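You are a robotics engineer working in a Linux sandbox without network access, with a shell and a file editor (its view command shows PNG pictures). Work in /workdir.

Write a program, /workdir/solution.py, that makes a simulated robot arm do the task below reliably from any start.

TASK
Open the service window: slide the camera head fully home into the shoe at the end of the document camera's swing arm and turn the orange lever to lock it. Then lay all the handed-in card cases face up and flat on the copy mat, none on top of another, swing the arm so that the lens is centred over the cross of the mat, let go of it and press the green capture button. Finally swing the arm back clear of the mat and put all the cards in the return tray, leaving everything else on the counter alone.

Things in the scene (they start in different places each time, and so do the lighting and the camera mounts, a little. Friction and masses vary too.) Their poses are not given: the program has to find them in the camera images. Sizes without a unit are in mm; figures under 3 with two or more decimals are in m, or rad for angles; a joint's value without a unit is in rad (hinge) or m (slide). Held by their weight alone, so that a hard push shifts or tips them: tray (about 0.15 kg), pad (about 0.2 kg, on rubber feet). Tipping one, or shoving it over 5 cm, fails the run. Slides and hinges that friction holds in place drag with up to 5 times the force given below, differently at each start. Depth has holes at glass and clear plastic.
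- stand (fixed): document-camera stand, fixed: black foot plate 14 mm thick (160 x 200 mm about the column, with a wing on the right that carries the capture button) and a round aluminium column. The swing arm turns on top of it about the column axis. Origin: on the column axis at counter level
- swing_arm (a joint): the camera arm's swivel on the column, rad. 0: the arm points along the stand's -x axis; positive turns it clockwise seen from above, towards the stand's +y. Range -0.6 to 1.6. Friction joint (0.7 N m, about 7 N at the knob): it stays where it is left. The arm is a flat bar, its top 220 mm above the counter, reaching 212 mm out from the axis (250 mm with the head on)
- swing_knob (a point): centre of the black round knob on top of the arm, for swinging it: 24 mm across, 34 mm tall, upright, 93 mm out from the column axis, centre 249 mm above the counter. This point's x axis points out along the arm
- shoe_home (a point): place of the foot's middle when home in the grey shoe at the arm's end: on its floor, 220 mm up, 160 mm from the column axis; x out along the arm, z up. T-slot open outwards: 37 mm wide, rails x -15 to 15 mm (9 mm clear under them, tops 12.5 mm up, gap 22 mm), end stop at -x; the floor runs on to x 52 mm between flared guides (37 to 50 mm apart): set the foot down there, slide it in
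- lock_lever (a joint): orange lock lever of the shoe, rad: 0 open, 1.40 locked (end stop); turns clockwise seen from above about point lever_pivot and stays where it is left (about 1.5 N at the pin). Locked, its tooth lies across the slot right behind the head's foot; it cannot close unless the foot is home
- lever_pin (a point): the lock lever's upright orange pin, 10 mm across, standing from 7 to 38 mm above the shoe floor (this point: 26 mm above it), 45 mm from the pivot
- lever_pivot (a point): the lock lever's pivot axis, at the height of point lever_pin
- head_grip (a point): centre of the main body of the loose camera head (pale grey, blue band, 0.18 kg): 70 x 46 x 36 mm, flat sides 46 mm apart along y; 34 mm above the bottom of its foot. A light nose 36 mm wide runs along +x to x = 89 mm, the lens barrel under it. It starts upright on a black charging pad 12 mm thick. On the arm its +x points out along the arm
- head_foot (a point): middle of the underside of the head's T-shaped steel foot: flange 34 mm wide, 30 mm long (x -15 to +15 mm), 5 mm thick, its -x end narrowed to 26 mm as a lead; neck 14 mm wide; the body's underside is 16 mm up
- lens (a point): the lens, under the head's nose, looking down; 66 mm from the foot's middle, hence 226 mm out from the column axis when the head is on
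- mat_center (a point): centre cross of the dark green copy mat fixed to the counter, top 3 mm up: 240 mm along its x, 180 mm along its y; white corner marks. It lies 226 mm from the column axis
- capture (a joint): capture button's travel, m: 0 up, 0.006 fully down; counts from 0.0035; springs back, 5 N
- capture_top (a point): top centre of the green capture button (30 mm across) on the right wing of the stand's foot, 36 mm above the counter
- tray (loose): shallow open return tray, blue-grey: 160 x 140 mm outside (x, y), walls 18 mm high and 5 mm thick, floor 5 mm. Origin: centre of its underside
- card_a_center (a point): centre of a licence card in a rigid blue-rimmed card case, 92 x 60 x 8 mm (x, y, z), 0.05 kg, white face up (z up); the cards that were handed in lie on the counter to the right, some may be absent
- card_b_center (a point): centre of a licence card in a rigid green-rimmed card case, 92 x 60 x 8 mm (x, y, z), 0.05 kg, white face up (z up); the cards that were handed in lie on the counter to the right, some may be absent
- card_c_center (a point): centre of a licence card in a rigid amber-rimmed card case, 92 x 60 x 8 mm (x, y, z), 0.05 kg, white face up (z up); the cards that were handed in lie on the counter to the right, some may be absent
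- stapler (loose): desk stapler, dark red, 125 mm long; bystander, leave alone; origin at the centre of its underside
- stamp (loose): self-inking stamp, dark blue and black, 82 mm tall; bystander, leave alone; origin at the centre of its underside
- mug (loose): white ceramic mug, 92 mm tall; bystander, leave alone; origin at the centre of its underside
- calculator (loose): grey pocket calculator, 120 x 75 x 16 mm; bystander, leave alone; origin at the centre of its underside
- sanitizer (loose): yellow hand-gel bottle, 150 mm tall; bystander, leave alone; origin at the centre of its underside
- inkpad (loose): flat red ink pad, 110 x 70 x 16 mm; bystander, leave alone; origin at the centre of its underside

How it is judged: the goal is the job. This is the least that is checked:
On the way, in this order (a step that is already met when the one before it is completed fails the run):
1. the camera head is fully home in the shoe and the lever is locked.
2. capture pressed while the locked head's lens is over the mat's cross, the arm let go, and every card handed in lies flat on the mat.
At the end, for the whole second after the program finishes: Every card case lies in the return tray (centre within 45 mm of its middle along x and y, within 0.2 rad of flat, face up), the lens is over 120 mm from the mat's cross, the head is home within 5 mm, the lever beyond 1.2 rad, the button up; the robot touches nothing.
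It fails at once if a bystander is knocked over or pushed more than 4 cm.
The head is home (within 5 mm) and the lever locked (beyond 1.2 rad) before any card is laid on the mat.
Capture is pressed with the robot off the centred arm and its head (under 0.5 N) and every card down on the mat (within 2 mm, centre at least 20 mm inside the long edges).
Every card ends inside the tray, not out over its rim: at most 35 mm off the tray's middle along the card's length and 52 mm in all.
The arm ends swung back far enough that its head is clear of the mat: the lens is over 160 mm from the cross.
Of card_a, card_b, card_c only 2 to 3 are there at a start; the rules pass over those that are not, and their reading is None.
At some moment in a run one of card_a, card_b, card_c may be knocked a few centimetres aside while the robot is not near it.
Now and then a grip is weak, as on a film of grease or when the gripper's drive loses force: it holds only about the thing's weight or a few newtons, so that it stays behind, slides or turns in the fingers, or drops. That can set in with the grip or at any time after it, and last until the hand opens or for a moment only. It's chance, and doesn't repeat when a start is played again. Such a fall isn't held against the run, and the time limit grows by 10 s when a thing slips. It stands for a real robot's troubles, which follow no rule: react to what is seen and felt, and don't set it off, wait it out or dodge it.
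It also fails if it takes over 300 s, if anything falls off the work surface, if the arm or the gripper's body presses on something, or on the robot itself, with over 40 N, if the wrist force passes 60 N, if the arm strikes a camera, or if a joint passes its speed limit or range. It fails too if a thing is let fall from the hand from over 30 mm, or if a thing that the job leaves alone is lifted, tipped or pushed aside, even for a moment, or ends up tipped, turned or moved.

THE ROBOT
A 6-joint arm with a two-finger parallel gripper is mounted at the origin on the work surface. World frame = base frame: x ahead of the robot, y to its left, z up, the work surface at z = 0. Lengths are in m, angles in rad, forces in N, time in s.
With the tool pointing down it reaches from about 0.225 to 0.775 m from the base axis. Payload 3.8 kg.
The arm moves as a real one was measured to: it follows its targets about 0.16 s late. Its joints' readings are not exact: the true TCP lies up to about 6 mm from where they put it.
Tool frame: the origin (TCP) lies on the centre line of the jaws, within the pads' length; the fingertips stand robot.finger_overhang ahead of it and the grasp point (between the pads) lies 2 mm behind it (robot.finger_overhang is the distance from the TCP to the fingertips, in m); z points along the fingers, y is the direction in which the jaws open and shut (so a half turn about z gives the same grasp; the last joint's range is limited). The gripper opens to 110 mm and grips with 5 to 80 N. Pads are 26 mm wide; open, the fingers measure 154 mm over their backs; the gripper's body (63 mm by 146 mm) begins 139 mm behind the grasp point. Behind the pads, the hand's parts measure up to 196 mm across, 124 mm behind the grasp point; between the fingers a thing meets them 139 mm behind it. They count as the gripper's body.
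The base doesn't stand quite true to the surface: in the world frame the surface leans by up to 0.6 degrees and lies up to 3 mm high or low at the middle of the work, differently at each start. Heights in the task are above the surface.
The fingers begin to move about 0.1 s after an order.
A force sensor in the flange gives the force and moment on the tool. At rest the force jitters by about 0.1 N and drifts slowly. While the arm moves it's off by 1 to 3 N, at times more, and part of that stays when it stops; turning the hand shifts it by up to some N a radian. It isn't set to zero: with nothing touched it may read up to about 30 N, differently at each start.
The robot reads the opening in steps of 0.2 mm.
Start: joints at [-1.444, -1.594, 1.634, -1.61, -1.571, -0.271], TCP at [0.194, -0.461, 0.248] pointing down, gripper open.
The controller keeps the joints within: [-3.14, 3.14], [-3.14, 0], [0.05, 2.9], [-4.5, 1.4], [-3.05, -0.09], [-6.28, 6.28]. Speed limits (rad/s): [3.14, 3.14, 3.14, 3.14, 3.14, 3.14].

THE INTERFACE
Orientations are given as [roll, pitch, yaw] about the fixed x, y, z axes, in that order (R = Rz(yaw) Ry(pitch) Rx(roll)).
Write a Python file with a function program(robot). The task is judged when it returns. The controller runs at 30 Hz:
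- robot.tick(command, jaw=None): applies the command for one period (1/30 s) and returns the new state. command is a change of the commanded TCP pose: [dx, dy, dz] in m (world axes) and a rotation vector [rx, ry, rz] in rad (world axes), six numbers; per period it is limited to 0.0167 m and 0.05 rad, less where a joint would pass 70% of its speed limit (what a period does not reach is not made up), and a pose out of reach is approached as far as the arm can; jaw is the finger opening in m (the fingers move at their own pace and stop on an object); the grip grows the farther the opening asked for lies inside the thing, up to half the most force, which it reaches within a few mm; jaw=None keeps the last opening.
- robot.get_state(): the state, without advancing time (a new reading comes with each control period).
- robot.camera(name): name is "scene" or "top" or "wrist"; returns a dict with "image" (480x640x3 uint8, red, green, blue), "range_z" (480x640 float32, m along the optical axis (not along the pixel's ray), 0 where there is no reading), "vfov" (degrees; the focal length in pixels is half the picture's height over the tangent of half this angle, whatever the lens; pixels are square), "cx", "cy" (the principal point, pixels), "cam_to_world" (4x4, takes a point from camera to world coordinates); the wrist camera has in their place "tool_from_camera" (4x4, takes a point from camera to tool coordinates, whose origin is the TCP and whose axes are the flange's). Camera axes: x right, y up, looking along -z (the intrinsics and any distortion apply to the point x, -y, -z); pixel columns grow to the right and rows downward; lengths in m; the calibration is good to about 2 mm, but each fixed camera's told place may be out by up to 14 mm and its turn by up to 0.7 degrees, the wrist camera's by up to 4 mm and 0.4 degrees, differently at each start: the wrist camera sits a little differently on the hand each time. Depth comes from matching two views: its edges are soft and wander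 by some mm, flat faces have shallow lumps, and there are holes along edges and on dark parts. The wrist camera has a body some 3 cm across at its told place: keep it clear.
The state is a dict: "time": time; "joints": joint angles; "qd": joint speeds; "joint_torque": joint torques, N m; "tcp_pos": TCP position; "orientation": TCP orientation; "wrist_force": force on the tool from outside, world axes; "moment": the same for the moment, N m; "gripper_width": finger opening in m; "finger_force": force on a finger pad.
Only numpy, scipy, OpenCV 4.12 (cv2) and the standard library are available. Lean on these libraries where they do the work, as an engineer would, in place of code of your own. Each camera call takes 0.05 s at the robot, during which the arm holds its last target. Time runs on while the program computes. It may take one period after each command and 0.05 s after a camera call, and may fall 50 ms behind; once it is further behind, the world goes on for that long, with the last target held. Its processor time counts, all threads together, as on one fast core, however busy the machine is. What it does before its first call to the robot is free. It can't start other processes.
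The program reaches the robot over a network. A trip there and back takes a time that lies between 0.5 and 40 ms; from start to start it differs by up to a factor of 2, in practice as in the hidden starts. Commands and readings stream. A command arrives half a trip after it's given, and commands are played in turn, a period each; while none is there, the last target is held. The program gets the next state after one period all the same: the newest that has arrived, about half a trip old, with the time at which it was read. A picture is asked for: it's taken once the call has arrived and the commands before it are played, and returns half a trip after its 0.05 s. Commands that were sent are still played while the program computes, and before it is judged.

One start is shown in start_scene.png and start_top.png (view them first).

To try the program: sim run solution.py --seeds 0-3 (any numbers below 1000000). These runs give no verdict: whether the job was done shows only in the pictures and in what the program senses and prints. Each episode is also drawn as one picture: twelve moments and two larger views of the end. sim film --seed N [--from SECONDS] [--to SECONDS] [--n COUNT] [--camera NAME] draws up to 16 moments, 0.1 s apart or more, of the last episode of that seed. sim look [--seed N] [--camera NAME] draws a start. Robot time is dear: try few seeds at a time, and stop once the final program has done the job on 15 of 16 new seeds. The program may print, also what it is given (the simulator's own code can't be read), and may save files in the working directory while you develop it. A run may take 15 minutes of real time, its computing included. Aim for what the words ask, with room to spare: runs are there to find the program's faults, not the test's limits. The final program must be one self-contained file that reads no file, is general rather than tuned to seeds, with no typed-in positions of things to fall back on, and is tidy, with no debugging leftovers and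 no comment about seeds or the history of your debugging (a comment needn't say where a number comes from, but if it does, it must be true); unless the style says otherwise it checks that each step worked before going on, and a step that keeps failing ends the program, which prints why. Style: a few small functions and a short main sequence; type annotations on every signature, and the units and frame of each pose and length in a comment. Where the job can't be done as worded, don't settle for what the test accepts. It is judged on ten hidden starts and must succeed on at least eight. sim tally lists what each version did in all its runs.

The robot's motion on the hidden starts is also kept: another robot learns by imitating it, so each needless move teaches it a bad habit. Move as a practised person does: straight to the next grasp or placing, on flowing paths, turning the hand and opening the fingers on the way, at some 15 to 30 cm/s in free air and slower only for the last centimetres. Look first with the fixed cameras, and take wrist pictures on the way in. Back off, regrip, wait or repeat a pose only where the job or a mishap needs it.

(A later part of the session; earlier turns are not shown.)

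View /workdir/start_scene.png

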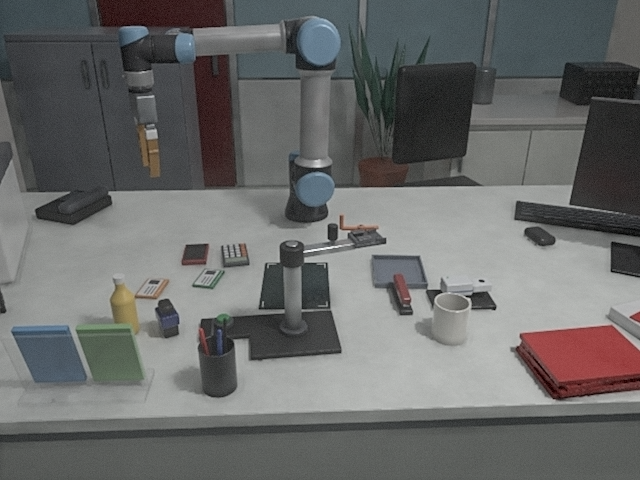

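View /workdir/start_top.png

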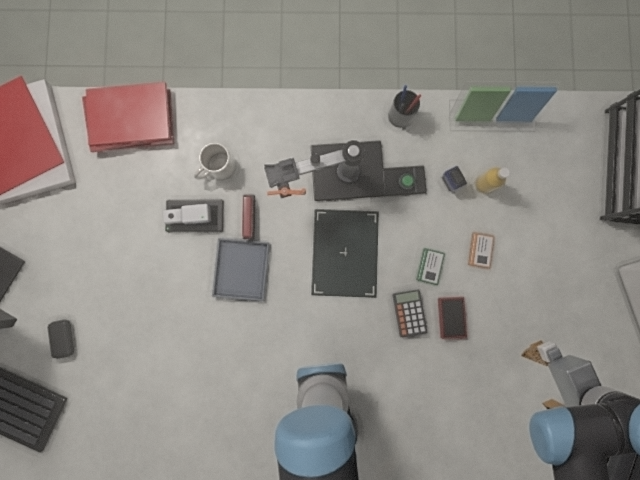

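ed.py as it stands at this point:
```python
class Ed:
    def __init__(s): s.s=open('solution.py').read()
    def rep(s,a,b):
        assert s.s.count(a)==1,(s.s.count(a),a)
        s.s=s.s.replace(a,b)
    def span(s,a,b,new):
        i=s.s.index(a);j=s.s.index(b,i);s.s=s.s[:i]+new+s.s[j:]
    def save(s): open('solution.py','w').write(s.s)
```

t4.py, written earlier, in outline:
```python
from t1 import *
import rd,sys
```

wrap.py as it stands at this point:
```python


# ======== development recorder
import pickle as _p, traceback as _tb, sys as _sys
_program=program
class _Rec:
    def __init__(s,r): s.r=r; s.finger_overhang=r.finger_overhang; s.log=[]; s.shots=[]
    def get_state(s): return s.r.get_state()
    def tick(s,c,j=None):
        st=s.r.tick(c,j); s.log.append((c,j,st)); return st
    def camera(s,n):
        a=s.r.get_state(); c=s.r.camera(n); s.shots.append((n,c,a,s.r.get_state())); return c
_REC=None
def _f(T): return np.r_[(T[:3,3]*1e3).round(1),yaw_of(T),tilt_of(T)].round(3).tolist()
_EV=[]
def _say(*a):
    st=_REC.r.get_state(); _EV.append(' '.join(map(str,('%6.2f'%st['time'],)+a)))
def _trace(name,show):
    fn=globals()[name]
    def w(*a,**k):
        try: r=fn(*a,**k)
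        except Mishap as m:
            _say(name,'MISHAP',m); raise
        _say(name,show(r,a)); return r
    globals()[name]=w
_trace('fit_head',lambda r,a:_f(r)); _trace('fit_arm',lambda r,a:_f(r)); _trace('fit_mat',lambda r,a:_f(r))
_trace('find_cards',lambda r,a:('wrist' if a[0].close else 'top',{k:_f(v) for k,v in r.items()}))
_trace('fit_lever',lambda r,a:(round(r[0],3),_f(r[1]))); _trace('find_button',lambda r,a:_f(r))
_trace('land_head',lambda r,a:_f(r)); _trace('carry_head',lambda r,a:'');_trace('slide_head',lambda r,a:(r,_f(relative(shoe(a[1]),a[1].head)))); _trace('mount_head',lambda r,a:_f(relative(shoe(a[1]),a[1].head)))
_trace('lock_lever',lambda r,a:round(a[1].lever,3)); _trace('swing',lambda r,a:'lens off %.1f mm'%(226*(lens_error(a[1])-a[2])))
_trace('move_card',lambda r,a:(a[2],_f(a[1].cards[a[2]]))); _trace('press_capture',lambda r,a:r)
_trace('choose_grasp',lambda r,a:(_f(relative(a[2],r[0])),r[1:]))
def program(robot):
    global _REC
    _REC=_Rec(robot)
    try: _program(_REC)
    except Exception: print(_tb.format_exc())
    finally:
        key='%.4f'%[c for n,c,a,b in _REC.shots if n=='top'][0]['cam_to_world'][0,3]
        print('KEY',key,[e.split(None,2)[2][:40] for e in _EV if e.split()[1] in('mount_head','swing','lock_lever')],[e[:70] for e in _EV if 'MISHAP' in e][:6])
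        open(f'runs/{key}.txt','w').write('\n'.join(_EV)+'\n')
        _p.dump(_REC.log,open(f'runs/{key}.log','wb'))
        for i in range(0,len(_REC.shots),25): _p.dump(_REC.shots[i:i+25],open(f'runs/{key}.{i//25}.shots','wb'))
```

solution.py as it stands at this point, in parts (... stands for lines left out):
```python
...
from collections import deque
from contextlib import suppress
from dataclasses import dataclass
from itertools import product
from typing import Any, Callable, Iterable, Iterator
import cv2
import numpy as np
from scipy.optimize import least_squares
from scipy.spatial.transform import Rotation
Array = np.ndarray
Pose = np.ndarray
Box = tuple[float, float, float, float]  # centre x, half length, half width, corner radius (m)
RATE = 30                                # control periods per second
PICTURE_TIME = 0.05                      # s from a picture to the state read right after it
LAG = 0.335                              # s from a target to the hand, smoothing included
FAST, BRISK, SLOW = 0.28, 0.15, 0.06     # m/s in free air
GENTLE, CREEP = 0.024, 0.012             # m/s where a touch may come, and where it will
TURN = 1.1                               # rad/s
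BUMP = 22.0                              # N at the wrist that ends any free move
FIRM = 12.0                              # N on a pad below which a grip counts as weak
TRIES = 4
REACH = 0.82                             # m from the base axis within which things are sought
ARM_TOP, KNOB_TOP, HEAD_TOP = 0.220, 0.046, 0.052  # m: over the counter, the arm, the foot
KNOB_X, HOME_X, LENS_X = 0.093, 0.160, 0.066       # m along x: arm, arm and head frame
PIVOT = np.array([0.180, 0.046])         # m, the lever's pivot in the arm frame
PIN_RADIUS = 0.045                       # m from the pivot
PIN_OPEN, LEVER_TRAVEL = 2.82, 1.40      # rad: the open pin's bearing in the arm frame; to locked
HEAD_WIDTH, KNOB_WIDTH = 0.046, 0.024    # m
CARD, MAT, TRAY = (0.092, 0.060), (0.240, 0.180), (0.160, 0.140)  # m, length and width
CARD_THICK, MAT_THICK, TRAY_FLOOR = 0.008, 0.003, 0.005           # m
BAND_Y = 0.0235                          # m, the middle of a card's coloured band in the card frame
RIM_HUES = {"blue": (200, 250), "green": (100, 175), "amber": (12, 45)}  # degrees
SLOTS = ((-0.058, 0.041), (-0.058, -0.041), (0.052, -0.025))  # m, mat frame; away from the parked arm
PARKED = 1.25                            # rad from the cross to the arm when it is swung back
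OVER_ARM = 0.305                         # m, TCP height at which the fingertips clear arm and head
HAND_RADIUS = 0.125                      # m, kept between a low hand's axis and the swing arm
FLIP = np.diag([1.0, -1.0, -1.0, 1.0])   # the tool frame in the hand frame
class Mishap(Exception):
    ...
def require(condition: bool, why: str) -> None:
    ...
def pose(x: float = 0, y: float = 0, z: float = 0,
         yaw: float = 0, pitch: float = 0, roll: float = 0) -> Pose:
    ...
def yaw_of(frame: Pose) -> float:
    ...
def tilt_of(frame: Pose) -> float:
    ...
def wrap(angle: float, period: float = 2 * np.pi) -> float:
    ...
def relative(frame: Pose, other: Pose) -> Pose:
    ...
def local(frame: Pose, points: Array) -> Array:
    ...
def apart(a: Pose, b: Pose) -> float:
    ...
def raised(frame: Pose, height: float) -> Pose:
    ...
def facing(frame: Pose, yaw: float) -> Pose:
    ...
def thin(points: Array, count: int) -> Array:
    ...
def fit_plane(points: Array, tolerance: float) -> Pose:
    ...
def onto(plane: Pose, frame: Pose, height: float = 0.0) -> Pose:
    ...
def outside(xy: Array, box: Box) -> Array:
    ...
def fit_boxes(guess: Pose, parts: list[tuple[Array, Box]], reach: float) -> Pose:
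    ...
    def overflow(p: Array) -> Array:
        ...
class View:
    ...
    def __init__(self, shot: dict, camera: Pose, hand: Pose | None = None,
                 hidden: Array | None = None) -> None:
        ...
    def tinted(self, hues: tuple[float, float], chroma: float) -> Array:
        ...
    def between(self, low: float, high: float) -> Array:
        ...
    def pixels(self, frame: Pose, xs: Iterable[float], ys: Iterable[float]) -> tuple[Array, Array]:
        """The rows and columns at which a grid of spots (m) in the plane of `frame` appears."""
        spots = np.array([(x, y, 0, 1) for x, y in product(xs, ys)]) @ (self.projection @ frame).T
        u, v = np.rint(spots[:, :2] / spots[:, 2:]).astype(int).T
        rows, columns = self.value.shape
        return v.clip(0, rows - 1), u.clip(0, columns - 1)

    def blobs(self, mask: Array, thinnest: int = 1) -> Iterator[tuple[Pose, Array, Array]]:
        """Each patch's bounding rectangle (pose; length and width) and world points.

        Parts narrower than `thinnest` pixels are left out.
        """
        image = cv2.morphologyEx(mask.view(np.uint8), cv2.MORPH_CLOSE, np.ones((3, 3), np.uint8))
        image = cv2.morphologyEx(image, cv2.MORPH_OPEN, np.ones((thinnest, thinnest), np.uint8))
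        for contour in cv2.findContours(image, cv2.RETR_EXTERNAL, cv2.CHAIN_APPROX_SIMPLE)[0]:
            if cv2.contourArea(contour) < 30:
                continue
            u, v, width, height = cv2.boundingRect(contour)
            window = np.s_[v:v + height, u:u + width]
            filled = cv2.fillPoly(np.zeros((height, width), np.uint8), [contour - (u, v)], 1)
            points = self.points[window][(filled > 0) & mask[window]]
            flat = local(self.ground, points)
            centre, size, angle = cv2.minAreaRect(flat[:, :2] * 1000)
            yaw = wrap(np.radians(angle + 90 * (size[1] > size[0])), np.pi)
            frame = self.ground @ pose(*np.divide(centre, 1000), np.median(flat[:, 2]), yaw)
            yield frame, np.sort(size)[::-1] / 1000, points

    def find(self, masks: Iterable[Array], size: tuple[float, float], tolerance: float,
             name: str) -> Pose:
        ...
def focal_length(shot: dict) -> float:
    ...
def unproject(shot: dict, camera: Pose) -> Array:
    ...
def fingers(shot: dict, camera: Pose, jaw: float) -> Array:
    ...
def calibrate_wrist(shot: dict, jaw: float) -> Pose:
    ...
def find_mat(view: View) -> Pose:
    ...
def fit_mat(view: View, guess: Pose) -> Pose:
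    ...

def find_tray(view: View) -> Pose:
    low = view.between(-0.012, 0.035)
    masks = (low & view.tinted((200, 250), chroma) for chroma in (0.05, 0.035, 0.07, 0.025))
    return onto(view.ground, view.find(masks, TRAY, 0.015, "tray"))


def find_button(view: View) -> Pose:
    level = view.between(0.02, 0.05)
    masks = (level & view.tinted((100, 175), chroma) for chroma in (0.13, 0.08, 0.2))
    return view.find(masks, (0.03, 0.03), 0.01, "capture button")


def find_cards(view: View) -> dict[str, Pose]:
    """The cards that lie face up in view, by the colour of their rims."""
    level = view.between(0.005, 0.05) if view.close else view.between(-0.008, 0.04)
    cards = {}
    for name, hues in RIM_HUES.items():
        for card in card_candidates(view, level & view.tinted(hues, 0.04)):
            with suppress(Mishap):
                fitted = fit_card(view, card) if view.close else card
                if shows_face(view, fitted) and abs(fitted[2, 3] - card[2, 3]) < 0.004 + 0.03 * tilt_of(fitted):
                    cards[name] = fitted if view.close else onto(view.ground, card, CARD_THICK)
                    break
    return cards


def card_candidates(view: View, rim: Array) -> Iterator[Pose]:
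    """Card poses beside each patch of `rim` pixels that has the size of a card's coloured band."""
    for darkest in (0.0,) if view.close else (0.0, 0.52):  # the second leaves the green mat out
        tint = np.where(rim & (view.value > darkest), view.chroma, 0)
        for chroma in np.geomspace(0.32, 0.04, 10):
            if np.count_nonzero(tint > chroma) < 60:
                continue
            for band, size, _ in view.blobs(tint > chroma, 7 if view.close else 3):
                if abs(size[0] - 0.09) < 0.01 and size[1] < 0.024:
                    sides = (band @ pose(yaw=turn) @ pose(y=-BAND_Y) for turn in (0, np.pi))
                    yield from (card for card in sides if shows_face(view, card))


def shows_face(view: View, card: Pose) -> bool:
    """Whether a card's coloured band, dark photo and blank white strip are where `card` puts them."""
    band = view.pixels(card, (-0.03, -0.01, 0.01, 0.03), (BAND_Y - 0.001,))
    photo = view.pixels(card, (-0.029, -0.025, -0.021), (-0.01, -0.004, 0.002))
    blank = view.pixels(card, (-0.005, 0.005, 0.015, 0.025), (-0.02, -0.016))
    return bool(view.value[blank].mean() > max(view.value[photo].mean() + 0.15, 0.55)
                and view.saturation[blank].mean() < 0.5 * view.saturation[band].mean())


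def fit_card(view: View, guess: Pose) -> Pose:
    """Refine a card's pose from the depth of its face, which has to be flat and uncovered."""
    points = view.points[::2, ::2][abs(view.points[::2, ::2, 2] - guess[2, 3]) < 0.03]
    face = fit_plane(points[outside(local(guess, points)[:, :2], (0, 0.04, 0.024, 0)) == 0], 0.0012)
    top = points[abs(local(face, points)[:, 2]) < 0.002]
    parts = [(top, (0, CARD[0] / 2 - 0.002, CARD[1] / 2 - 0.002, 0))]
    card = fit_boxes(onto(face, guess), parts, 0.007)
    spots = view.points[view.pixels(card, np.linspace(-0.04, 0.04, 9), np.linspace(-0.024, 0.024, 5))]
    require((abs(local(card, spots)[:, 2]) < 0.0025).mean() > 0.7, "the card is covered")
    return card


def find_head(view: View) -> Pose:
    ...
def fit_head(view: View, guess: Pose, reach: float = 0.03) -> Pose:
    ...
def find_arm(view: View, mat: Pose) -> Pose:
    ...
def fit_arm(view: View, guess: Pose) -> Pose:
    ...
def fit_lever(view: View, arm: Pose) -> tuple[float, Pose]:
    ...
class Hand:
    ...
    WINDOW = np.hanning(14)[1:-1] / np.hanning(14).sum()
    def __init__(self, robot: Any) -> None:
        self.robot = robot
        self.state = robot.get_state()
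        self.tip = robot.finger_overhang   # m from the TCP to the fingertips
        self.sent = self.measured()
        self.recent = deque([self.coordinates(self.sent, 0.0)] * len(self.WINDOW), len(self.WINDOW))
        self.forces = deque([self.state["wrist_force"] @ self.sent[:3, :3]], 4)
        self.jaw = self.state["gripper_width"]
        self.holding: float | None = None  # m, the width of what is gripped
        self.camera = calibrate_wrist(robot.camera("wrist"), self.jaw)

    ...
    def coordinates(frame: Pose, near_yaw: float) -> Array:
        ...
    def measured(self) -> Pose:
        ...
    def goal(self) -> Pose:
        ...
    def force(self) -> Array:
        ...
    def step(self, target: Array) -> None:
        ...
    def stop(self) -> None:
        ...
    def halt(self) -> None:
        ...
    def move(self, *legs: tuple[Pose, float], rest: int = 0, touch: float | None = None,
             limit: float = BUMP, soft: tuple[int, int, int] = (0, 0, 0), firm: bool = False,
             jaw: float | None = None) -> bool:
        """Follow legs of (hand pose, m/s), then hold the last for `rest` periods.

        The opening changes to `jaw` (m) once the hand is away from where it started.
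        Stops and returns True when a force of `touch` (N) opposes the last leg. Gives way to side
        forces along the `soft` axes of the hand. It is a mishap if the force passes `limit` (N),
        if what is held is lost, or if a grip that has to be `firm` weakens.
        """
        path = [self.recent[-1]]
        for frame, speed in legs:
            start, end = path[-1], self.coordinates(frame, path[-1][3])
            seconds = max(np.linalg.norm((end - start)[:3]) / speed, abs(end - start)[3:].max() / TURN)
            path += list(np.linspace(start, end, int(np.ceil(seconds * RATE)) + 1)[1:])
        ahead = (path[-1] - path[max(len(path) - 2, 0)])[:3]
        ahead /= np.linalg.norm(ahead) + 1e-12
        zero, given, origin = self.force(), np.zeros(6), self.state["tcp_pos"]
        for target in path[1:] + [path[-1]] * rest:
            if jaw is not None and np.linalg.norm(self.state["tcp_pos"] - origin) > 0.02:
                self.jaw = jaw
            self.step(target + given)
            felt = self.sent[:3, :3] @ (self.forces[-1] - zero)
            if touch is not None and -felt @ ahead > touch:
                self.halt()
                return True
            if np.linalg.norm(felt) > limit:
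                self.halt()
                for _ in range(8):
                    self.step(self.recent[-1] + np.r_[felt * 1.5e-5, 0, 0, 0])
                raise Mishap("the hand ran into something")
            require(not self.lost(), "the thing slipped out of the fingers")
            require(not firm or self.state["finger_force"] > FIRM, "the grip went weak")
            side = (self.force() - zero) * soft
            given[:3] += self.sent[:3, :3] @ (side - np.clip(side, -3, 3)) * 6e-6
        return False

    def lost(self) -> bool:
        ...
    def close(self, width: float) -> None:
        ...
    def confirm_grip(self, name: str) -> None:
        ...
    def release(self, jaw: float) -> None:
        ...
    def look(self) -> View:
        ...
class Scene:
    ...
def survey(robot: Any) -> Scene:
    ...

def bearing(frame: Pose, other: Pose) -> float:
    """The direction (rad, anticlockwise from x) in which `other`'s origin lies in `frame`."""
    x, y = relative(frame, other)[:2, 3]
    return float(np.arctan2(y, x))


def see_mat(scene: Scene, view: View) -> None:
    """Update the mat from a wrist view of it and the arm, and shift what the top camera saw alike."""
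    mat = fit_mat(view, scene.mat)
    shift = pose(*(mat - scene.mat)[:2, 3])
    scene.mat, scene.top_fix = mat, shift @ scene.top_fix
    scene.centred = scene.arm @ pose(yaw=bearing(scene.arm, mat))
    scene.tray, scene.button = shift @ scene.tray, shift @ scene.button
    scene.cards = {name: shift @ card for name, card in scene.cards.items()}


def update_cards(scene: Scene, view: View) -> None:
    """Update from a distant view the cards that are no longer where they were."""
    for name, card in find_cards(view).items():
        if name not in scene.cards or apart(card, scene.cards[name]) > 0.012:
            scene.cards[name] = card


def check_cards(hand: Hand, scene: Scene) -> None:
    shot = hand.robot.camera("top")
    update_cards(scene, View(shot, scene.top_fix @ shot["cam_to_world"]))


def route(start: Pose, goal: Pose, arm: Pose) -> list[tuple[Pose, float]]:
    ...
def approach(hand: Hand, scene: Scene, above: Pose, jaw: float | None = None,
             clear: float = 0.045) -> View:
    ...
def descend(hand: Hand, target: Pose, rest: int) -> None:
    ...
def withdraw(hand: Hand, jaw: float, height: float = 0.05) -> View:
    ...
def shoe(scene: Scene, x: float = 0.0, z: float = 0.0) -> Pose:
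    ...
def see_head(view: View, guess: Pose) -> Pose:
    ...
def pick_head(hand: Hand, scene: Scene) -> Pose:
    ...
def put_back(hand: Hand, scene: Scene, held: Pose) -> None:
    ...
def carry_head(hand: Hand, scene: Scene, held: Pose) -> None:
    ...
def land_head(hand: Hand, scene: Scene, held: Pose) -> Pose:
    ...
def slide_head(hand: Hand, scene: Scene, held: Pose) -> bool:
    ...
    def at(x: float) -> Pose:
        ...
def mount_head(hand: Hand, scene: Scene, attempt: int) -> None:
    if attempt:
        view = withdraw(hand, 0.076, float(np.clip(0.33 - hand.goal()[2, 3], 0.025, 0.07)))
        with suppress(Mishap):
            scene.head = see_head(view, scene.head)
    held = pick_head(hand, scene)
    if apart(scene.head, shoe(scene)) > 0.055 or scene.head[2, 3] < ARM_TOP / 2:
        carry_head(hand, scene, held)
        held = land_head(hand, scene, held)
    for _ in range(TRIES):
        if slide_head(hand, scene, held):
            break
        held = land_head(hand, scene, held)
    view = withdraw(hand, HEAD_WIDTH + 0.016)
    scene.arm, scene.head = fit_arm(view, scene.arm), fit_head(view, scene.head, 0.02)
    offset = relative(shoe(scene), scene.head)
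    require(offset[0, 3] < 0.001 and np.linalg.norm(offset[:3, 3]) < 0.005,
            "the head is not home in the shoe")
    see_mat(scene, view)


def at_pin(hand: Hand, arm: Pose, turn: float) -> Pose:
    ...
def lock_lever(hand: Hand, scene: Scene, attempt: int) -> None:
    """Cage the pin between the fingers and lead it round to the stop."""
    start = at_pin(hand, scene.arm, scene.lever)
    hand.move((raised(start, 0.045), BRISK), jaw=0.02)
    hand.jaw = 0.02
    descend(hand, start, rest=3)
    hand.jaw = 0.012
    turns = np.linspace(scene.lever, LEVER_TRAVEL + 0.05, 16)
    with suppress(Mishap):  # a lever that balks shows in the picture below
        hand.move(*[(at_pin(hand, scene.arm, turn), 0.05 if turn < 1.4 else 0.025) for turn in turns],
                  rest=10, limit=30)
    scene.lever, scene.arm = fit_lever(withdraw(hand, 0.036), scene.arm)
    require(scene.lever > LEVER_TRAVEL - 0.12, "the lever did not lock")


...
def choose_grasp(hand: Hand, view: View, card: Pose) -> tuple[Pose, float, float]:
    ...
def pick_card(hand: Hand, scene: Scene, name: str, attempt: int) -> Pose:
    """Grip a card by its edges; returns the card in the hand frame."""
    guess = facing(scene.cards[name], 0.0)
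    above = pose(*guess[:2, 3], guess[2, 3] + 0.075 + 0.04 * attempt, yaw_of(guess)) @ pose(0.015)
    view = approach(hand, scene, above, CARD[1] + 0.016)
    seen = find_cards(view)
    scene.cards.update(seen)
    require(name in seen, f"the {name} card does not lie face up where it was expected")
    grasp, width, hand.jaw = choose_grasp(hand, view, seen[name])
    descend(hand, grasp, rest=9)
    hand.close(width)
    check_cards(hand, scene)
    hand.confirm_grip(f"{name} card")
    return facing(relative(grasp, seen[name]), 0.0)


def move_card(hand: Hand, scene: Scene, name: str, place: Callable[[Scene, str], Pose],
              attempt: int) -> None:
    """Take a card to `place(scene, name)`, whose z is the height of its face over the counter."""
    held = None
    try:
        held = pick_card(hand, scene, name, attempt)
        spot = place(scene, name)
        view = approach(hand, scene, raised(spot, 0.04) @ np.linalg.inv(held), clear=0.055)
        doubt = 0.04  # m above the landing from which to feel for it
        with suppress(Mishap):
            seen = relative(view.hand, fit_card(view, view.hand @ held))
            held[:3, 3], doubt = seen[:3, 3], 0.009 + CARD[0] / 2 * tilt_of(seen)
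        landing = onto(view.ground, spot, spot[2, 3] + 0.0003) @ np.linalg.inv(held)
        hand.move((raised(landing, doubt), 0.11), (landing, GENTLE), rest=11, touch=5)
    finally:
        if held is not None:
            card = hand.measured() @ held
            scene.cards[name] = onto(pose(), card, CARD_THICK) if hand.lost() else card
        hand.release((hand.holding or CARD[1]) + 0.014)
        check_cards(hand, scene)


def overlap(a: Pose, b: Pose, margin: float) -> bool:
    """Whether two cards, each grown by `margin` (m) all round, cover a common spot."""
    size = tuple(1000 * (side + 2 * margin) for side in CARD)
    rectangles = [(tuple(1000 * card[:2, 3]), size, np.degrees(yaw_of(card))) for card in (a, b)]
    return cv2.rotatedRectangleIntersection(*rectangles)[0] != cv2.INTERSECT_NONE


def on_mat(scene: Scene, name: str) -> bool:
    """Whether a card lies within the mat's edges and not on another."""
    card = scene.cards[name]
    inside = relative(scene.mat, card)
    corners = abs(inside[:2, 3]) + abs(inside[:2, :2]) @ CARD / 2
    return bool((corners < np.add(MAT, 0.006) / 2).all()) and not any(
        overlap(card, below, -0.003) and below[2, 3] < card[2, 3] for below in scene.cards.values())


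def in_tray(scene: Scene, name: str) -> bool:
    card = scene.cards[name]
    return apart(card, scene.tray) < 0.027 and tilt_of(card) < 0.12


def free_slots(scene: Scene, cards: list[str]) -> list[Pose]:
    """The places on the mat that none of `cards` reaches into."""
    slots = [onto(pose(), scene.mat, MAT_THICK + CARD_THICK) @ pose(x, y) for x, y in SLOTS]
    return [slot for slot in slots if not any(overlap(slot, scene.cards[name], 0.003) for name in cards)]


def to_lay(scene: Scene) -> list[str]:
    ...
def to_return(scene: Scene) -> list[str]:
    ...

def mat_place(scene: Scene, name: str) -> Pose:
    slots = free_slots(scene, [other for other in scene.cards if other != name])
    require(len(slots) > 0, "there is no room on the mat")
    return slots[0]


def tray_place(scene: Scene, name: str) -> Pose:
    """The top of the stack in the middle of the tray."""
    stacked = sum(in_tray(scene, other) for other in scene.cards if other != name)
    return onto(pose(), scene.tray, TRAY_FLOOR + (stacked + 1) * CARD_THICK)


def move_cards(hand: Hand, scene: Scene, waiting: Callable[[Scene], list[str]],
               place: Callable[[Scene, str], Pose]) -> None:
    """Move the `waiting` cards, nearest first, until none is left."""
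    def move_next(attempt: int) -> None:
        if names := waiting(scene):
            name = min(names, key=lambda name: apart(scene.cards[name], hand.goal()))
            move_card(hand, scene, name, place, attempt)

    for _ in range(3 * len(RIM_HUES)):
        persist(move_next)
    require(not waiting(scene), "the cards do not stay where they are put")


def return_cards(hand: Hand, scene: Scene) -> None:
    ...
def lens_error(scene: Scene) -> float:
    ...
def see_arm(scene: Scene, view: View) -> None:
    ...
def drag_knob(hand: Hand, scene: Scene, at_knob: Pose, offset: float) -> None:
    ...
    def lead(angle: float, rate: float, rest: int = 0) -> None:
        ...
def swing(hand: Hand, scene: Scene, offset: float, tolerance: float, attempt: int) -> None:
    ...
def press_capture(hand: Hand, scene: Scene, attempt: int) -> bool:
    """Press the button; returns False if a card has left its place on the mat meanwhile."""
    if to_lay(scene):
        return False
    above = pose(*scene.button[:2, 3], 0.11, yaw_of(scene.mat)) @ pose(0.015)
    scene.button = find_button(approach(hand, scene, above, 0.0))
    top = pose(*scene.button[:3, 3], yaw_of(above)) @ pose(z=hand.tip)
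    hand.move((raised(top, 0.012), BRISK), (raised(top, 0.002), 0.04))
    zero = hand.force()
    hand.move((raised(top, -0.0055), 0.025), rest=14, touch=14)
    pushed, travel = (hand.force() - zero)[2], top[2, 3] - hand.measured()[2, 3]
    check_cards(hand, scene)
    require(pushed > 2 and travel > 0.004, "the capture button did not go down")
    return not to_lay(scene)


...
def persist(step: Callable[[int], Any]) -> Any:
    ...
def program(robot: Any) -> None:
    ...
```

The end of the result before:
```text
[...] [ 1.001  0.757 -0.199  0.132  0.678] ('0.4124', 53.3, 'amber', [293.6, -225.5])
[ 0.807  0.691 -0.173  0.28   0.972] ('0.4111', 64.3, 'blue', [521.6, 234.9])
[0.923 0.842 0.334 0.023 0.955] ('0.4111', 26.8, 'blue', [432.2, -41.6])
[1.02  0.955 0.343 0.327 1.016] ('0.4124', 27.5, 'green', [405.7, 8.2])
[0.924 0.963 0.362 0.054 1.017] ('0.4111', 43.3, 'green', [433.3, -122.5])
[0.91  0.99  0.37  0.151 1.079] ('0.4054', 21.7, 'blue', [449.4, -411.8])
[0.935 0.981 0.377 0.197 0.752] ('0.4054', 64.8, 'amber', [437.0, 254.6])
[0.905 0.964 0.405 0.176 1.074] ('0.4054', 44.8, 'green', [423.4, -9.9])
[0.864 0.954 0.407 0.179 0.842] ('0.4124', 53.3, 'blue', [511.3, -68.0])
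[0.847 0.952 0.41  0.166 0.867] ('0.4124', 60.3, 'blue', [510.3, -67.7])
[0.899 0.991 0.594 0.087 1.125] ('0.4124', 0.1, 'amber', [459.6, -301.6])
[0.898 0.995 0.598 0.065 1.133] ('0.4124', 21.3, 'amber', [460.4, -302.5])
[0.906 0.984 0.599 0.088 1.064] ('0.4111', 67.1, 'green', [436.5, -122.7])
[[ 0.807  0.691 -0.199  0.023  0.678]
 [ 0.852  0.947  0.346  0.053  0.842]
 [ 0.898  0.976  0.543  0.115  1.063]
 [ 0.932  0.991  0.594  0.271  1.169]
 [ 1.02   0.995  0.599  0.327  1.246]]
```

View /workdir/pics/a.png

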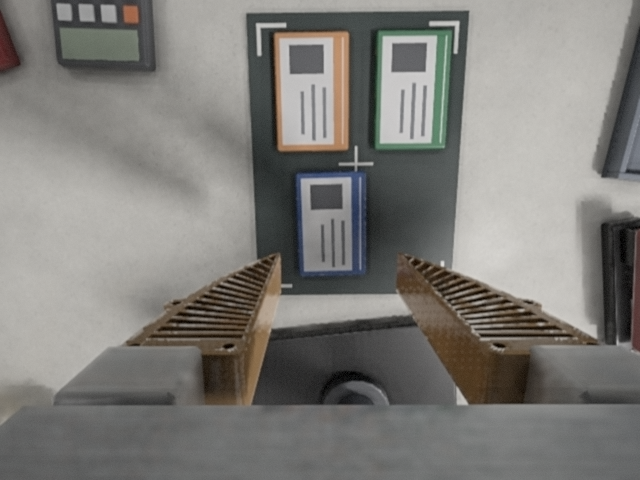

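```bash
cd /workdir; python3 - <<'E'
from ed import *
e=Ed()
e.span('def find_cards','def fit_card','''def find_cards(view: View) -> dict[str, Pose]:
    """The cards that lie face up in view, by the colour of their rims."""
    level = view.between(0.005, 0.05) if view.close else view.between(-0.008, 0.04)
    cards = {}
    for name, hues in RIM_HUES.items():
        for card in card_candidates(view, level & view.tinted(hues, 0.04)):
            with suppress(Mishap):
                cards[name] = fit_card(view, card) if view.close else onto(view.ground, card, CARD_THICK)
                break
    return cards


def card_candidates(view: View, rim: Array) -> Iterator[Pose]:
    """Card poses that fit a patch of `rim` pixels: the coloured band alone, or with more of the rim."""
    tint = np.where(rim, view.chroma, 0)
    off_mat = [] if view.close else [tint * (view.value > 0.52)]  # the mat is green too, but darker
    for image, chroma in product([tint, *off_mat], np.geomspace(0.3, 0.045, 8)):
        for patch, (length, width), _ in view.blobs(image > chroma, 7 if view.close else 3, 0.13):
            if abs(length - 0.09) < 0.01 and width < 0.068:
                inward = BAND_Y if width < 0.024 else (CARD[1] + 0.002 - width) / 2
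                sides = (patch @ pose(yaw=turn) @ pose(y=-inward) for turn in (0, np.pi))
                yield from (card for card in sides if shows_face(view, card))


def shows_face(view: View, card: Pose) -> bool:
    """Whether a card's coloured band, dark photo and blank white strip are where `card` puts them."""
    band = view.pixels(card, (-0.03, -0.01, 0.01, 0.03), (BAND_Y - 0.001,))
    photo = view.pixels(card, (-0.029, -0.025, -0.021), (-0.01, -0.004, 0.002))
    blank = view.pixels(card, (-0.005, 0.005, 0.015, 0.025), (-0.02, -0.016))
    white, dark = np.percentile(view.value[blank], 20), np.percentile(view.value[photo], 80)
    return bool(white > max(1.2 * dark, 0.4)
                and view.saturation[blank].mean() < 0.55 * view.saturation[band].mean())


''')
e.rep('''    require((abs(local(card, spots)[:, 2]) < 0.0025).mean() > 0.7, "the card is covered")
''','''    require((abs(local(card, spots)[:, 2]) < 0.0025).mean() > 0.7 and shows_face(view, card),
            "the card is covered")
''')
e.rep('''    def blobs(self, mask: Array, thinnest: int = 1) -> Iterator[tuple[Pose, Array, Array]]:''','''    def blobs(self, mask: Array, thinnest: int = 1,
              largest: float = 1.0) -> Iterator[tuple[Pose, Array, Array]]:''')
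e.rep('''        Parts narrower than `thinnest` pixels are left out.
        """
''','''        Parts narrower than `thinnest` pixels and patches longer than `largest` (m) are left out.
        """
        if np.count_nonzero(mask) < 30:
            return
''')
e.rep('''            flat = local(self.ground, points)
            centre, size, angle = cv2.minAreaRect(flat[:, :2] * 1000)
''','''            if np.ptp(points[:, 0]) > largest or np.ptp(points[:, 1]) > largest:
                continue
            flat = local(self.ground, points)
            centre, size, angle = cv2.minAreaRect(flat[:, :2] * 1000)
''')
e.rep('def find_button','''def fit_tray(view: View, guess: Pose) -> Pose:
    mask = view.between(0.003, 0.022) & (view.value > 0.4) & (view.tinted((190, 260), 0.02))
    parts = [(view.points[::2, ::2][mask[::2, ::2]], (0, TRAY[0] / 2 - 0.001, TRAY[1] / 2 - 0.001, 0))]
    return fit_boxes(fit_boxes(onto(view.ground, guess), parts, 0.015), parts, 0.005)


def find_button''')
e.span('def see_mat','def check_cards','''def see_mat_and_tray(scene: Scene, view: View) -> None:
    """Update mat and tray from a wrist view, and shift what only the top camera has seen alike."""
    mat = fit_mat(view, scene.mat)
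    shift = pose(*(mat - scene.mat)[:2, 3])
    scene.mat, scene.tray = mat, fit_tray(view, shift @ scene.tray)
    scene.button, scene.top_fix = shift @ scene.button, shift @ scene.top_fix
    scene.cards = {name: shift @ card for name, card in scene.cards.items()}
    arm = onto(view.ground, scene.arm, ARM_TOP)
    scene.centred = arm @ pose(yaw=bearing(arm, mat))


def update_cards(scene: Scene, view: View) -> None:
    """Update from a distant view the cards that are new, have been knocked aside or lean."""
    for name, card in find_cards(view).items():
        if name not in scene.cards or 0.014 < apart(card, scene.cards[name]) < 0.16 or tilt_of(card) > LEANING:
            scene.cards[name] = card


def track_cards(scene: Scene, view: View, held: str) -> None:
    """Follow the cards on the mat and in the tray, half hidden by the `held` one, by their rims."""
    for name, card in scene.cards.items():
        rim = view.tinted(RIM_HUES[name], 0.06) & view.between(0.009, 0.032)
        points = view.points[cv2.morphologyEx(rim.view(np.uint8), cv2.MORPH_OPEN, np.ones((3, 3))) > 0]
        within = [outside(local(frame, points)[:, :2], (0, x / 2 - margin, y / 2 - margin, 0)) == 0
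                  for frame, (x, y), margin in ((scene.mat, MAT, 0.0), (scene.tray, TRAY, 0.01))]
        points, box = points[np.any(within, axis=0)], (0, CARD[0] / 2, CARD[1] / 2, 0)
        stray = outside(local(card, points)[:, :2], box)
        if name != held and ((stray > 0.01) & (stray < 0.08)).sum() > 120:
            scene.cards[name] = fit_boxes(card, [(points, box)], 0.08)


''')
e.rep('''            "the head is not home in the shoe")
    see_mat(scene, view)
''','''            "the head is not home in the shoe")
    scene.lever, _ = fit_lever(view, scene.arm)
''')
e.rep('''    scene.lever, scene.arm = fit_lever(withdraw(hand, 0.036), scene.arm)
    require(scene.lever > LEVER_TRAVEL - 0.12, "the lever did not lock")
''','''    view = withdraw(hand, 0.036)
    scene.lever, scene.arm = fit_lever(view, scene.arm)
    require(scene.lever > LEVER_TRAVEL - 0.12, "the lever did not lock")
    see_mat_and_tray(scene, view)
''')
e.rep('''    scene.lever, _ = fit_lever(view, scene.arm)
''','''    with suppress(Mishap):  # a finger may hide the pin
        scene.lever, _ = fit_lever(view, scene.arm)
''')
e.rep("BAND_Y =","LEANING = 0.06                           # rad of tilt from which a card is not flat\nBAND_Y =")
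e.rep('''        spot = place(scene, name)
        view = approach(hand, scene, raised(spot, 0.04) @ np.linalg.inv(held), clear=0.055)
''','''        view = approach(hand, scene, raised(place(scene, name), 0.04) @ np.linalg.inv(held), clear=0.055)
        track_cards(scene, view, name)
        spot = place(scene, name)
''')
e.rep('''        hand.move((raised(landing, doubt), 0.11), (landing''','''        if apart(landing, hand.goal()) > 0.015:
            hand.move((raised(landing, 0.035), BRISK))
        hand.move((raised(landing, doubt), 0.11), (landing''')
e.span('def on_mat','def free_slots','''def above(scene: Scene, name: str, other: str) -> bool:
    """Whether one card lies partly on the other."""
    card, below = scene.cards[name], scene.cards[other]
    return overlap(card, below, -0.004) and card[2, 3] > below[2, 3]


def extent(frame: Pose, card: Pose) -> tuple[Array, Array]:
    """How far (m) along x and y of `frame` a card's centre and its corners lie from the origin."""
    inside = abs(relative(frame, card))
    return inside[:2, 3], inside[:2, 3] + inside[:2, :2] @ CARD / 2


def on_mat(scene: Scene, name: str) -> bool:
    centre, corners = extent(scene.mat, scene.cards[name])
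    return (all(centre < np.divide(MAT, 2) - 0.025) and all(corners < np.divide(MAT, 2) + 0.008)
            and tilt_of(scene.cards[name]) < LEANING
            and not any(above(scene, name, other) for other in scene.cards))


def in_tray(scene: Scene, name: str) -> bool:
    centre, corners = extent(scene.tray, scene.cards[name])
    return (all(centre < (0.033, 0.04)) and all(corners < np.divide(TRAY, 2) + 0.003)
            and tilt_of(scene.cards[name]) < 0.15)


''')
e.span('def tray_place','def move_cards','''def tray_place(scene: Scene, name: str) -> Pose:
    """The top of the stack in the tray, as far as the walls leave the fingers room there."""
    stack = [relative(scene.tray, card)[:2, 3] for other, card in scene.cards.items()
             if other != name and apart(card, scene.tray) < 0.06]
    x, y = np.clip(np.mean(stack or [(0, 0)], axis=0), -0.017, 0.017)
    return onto(pose(), scene.tray @ pose(x, y), TRAY_FLOOR + (len(stack) + 1) * CARD_THICK)


''')
e.rep('''            name = min(names, key=lambda name: apart(scene.cards[name], hand.goal()))
''','''            name = min(names, key=lambda name: (any(above(scene, other, name) for other in names),
                                                apart(scene.cards[name], hand.goal())))
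''')
e.rep('nearest first, until','uncovered and nearest first, until')
e.s=e.s.replace('def above(','def lies_on(').replace('any(above(scene','any(lies_on(scene')
e.rep('''    if to_lay(scene):
        return False
    above =''','''    above =''')
e.rep('''    top = pose(*scene.button[:3, 3]''','''    check_cards(hand, scene)
    if to_lay(scene):
        return False
    top = pose(*scene.button[:3, 3]''')
e.rep('''            if np.linalg.norm(felt) > limit:''','''            if min(np.linalg.norm(felt), np.linalg.norm(self.forces[-1] - self.bias)) > limit:''')
e.rep('''        self.jaw = self.state["gripper_width"]
''','''        self.bias = self.force()
        self.jaw = self.state["gripper_width"]
''')
e.save()
E
sed -i "s/_trace('fit_mat',lambda r,a:_f(r))/_trace('fit_mat',lambda r,a:_f(r));_trace('fit_tray',lambda r,a:(_f(r),_f(a[1])));_trace('track_cards',lambda r,a:{k:_f(v)[:2] for k,v in a[0].cards.items()})/" wrap.py
cat > t5.py <<'E'
from t4 import *
import cProfile,pstats
pr=cProfile.Profile()
for k in sys.argv[1:]:
    for t,v,c in views(k):
        t0=time.process_time();pr.enable();r=S.find_cards(v);pr.disable()
        if t>14: print(round(t,1),'WT'[not v.close],int((time.process_time()-t0)*1e3),*['%s%d,%d'%(n[0],*f(x)[:2]) for n,x in r.items()],end=' | ')
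    print('\n')
pstats.Stats(pr).sort_stats('tottime').print_stats(6)
E
python3 t1.py | head -1;  OMP_NUM_THREADS=1 python3 t5.py 0.4111 0.4124
```

```text
0.111 3; 0.139 2; 0.119 2; 0.126 2; 0.105 3; 0.128 2; 0.124 2; 0.102 3; 0.096 2; 0.092 2; 0.09 2; 0.073 3; 0.096 2; 0.096 2; 0.075 3; 0.1 2; 0.082 3; 0.082 3; 0.102 2; 0.106 2; card15 0.019 0.035 ('green', [592.1, -294.8, 11.0, 0.294, 0.011]) ('amber', [458.0, -287.5, 10.4, 0.327, 0.009])
15.0 W 39 b586,-290 g456,-293 | 17.1 W 49 b588,-294 g458,-295 a485,-416 | 18.1 T 76 | 20.1 W 38 g458,-295 | 21.3 T 30 g466,-295 a492,-414 | 22.9 W 37 g457,-298 a485,-418 | 24.0 T 52 b428,-41 | 25.5 W 44 | 26.8 T 33 b430,-41 a494,-415 | 28.6 W 18 a486,-418 | 29.7 T 40 b429,-41 g438,-123 | 31.8 W 42 b421,-43 g429,-124 | 33.0 T 59 | 35.5 W 41 b421,-36 g426,-115 a534,-93 | 38.3 W 47 g428,-125 | 40.2 W 53 | 41.9 W 41 a538,-98 | 43.3 T 31 b430,-42 g433,-122 | 45.2 W 43 | 48.8 W 40 b422,-39 g429,-121 a537,-95 | 50.9 W 42 b421,-44 g428,-124 a536,-98 | 52.0 T 51 | 54.3 W 46 b353,241 | 55.6 T 36 b430,-40 g437,-122 | 57.4 W 52 b420,-43 | 58.5 T 45 a439,246 | 59.3 T 57 a415,275 | 60.1 W 48 b419,-36 | 61.4 T 47 a415,275 | 63.4 W 27 | 64.3 T 38 b515,230 g437,-122 | 65.2 T 56 g436,-122 | 66.2 W 40 b428,242 | 66.3 T 55 g437,-122 | 66.9 W 36 b428,243 | 67.1 T 60 g436,-123 | 67.8 W 50 b429,242 | 67.9 T 57 g436,-122 | 

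14.5 W 39 g581,-284 a462,-288 | 16.8 W 46 b504,-416 g582,-286 a464,-290 | 17.9 T 80 | 20.1 W 42 | 21.3 T 30 b501,-428 a461,-301 | 23.2 W 41 b504,-417 a464,-292 | 24.3 T 67 g406,7 | 26.1 W 61 | 27.5 T 35 b500,-428 g405,8 | 29.6 W 32 b504,-417 | 30.6 T 37 g406,7 a400,-73 | 32.8 W 37 g409,18 a401,-61 | 34.2 T 73 | 36.7 W 43 b508,-51 g405,24 a398,-56 | 39.5 W 47 a387,-35 | 41.3 W 43 | 43.0 W 40 b514,-56 | 44.5 T 30 g406,27 a385,-44 | 46.5 W 44 | 50.2 W 39 b510,-54 g406,41 a386,-30 | 52.2 W 47 b512,-55 g406,38 a387,-34 | 53.3 T 58 b510,-67 | 54.4 W 42 | 55.7 T 34 b510,-67 g406,27 | 57.0 W 52 g407,39 | 58.1 T 62 b509,-65 | 59.1 W 37 | 60.3 T 60 b509,-63 | 62.9 W 49 b508,-50 g406,24 a397,-56 | 65.8 W 38 a403,-64 | 67.6 W 48 | 69.4 W 40 b517,-56 | 70.8 T 50 g405,8 | 72.9 W 46 | 76.6 W 42 b510,-54 g406,21 a401,-59 | 78.7 W 42 b512,-56 g408,18 a402,-63 | 78.9 T 76 | 79.6 W 45 b512,-55 g408,19 a401,-62 | 81.0 T 74 | 83.2 W 27 g405,21 | 84.5 T 33 g406,8 a399,-73 | 86.2 W 50 g407,19 | 87.3 T 56 b430,262 | 89.2 W 22 | 90.5 T 51 a399,-73 | 92.4 W 22 a401,-62 | 93.5 T 50 g431,263 | 95.6 W 20 | 97.0 T 76 | 98.0 W 21 a429,276 | 

         764095 function calls (763728 primitive calls) in 2.952 seconds

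   Ordered by: internal time
   List reduced from 306 to 6 due to restriction <6>

   ncalls  tottime  percall  cumtime  percall filename:lineno(function)
      404    0.432    0.001    2.100    0.005 /workdir/solution.py:324(card_candidates)
     3494    0.338    0.000    0.338    0.000 {morphologyEx}
     5251    0.221    0.000    1.249    0.000 /workdir/solution.py:204(blobs)
    38915    0.137    0.000    0.137    0.000 {method 'reduce' of 'numpy.ufunc' objects}
     1747    0.133    0.000    0.133    0.000 {findContours}
     5361    0.130    0.000    0.181    0.000 /workdir/solution.py:66(pose)
```

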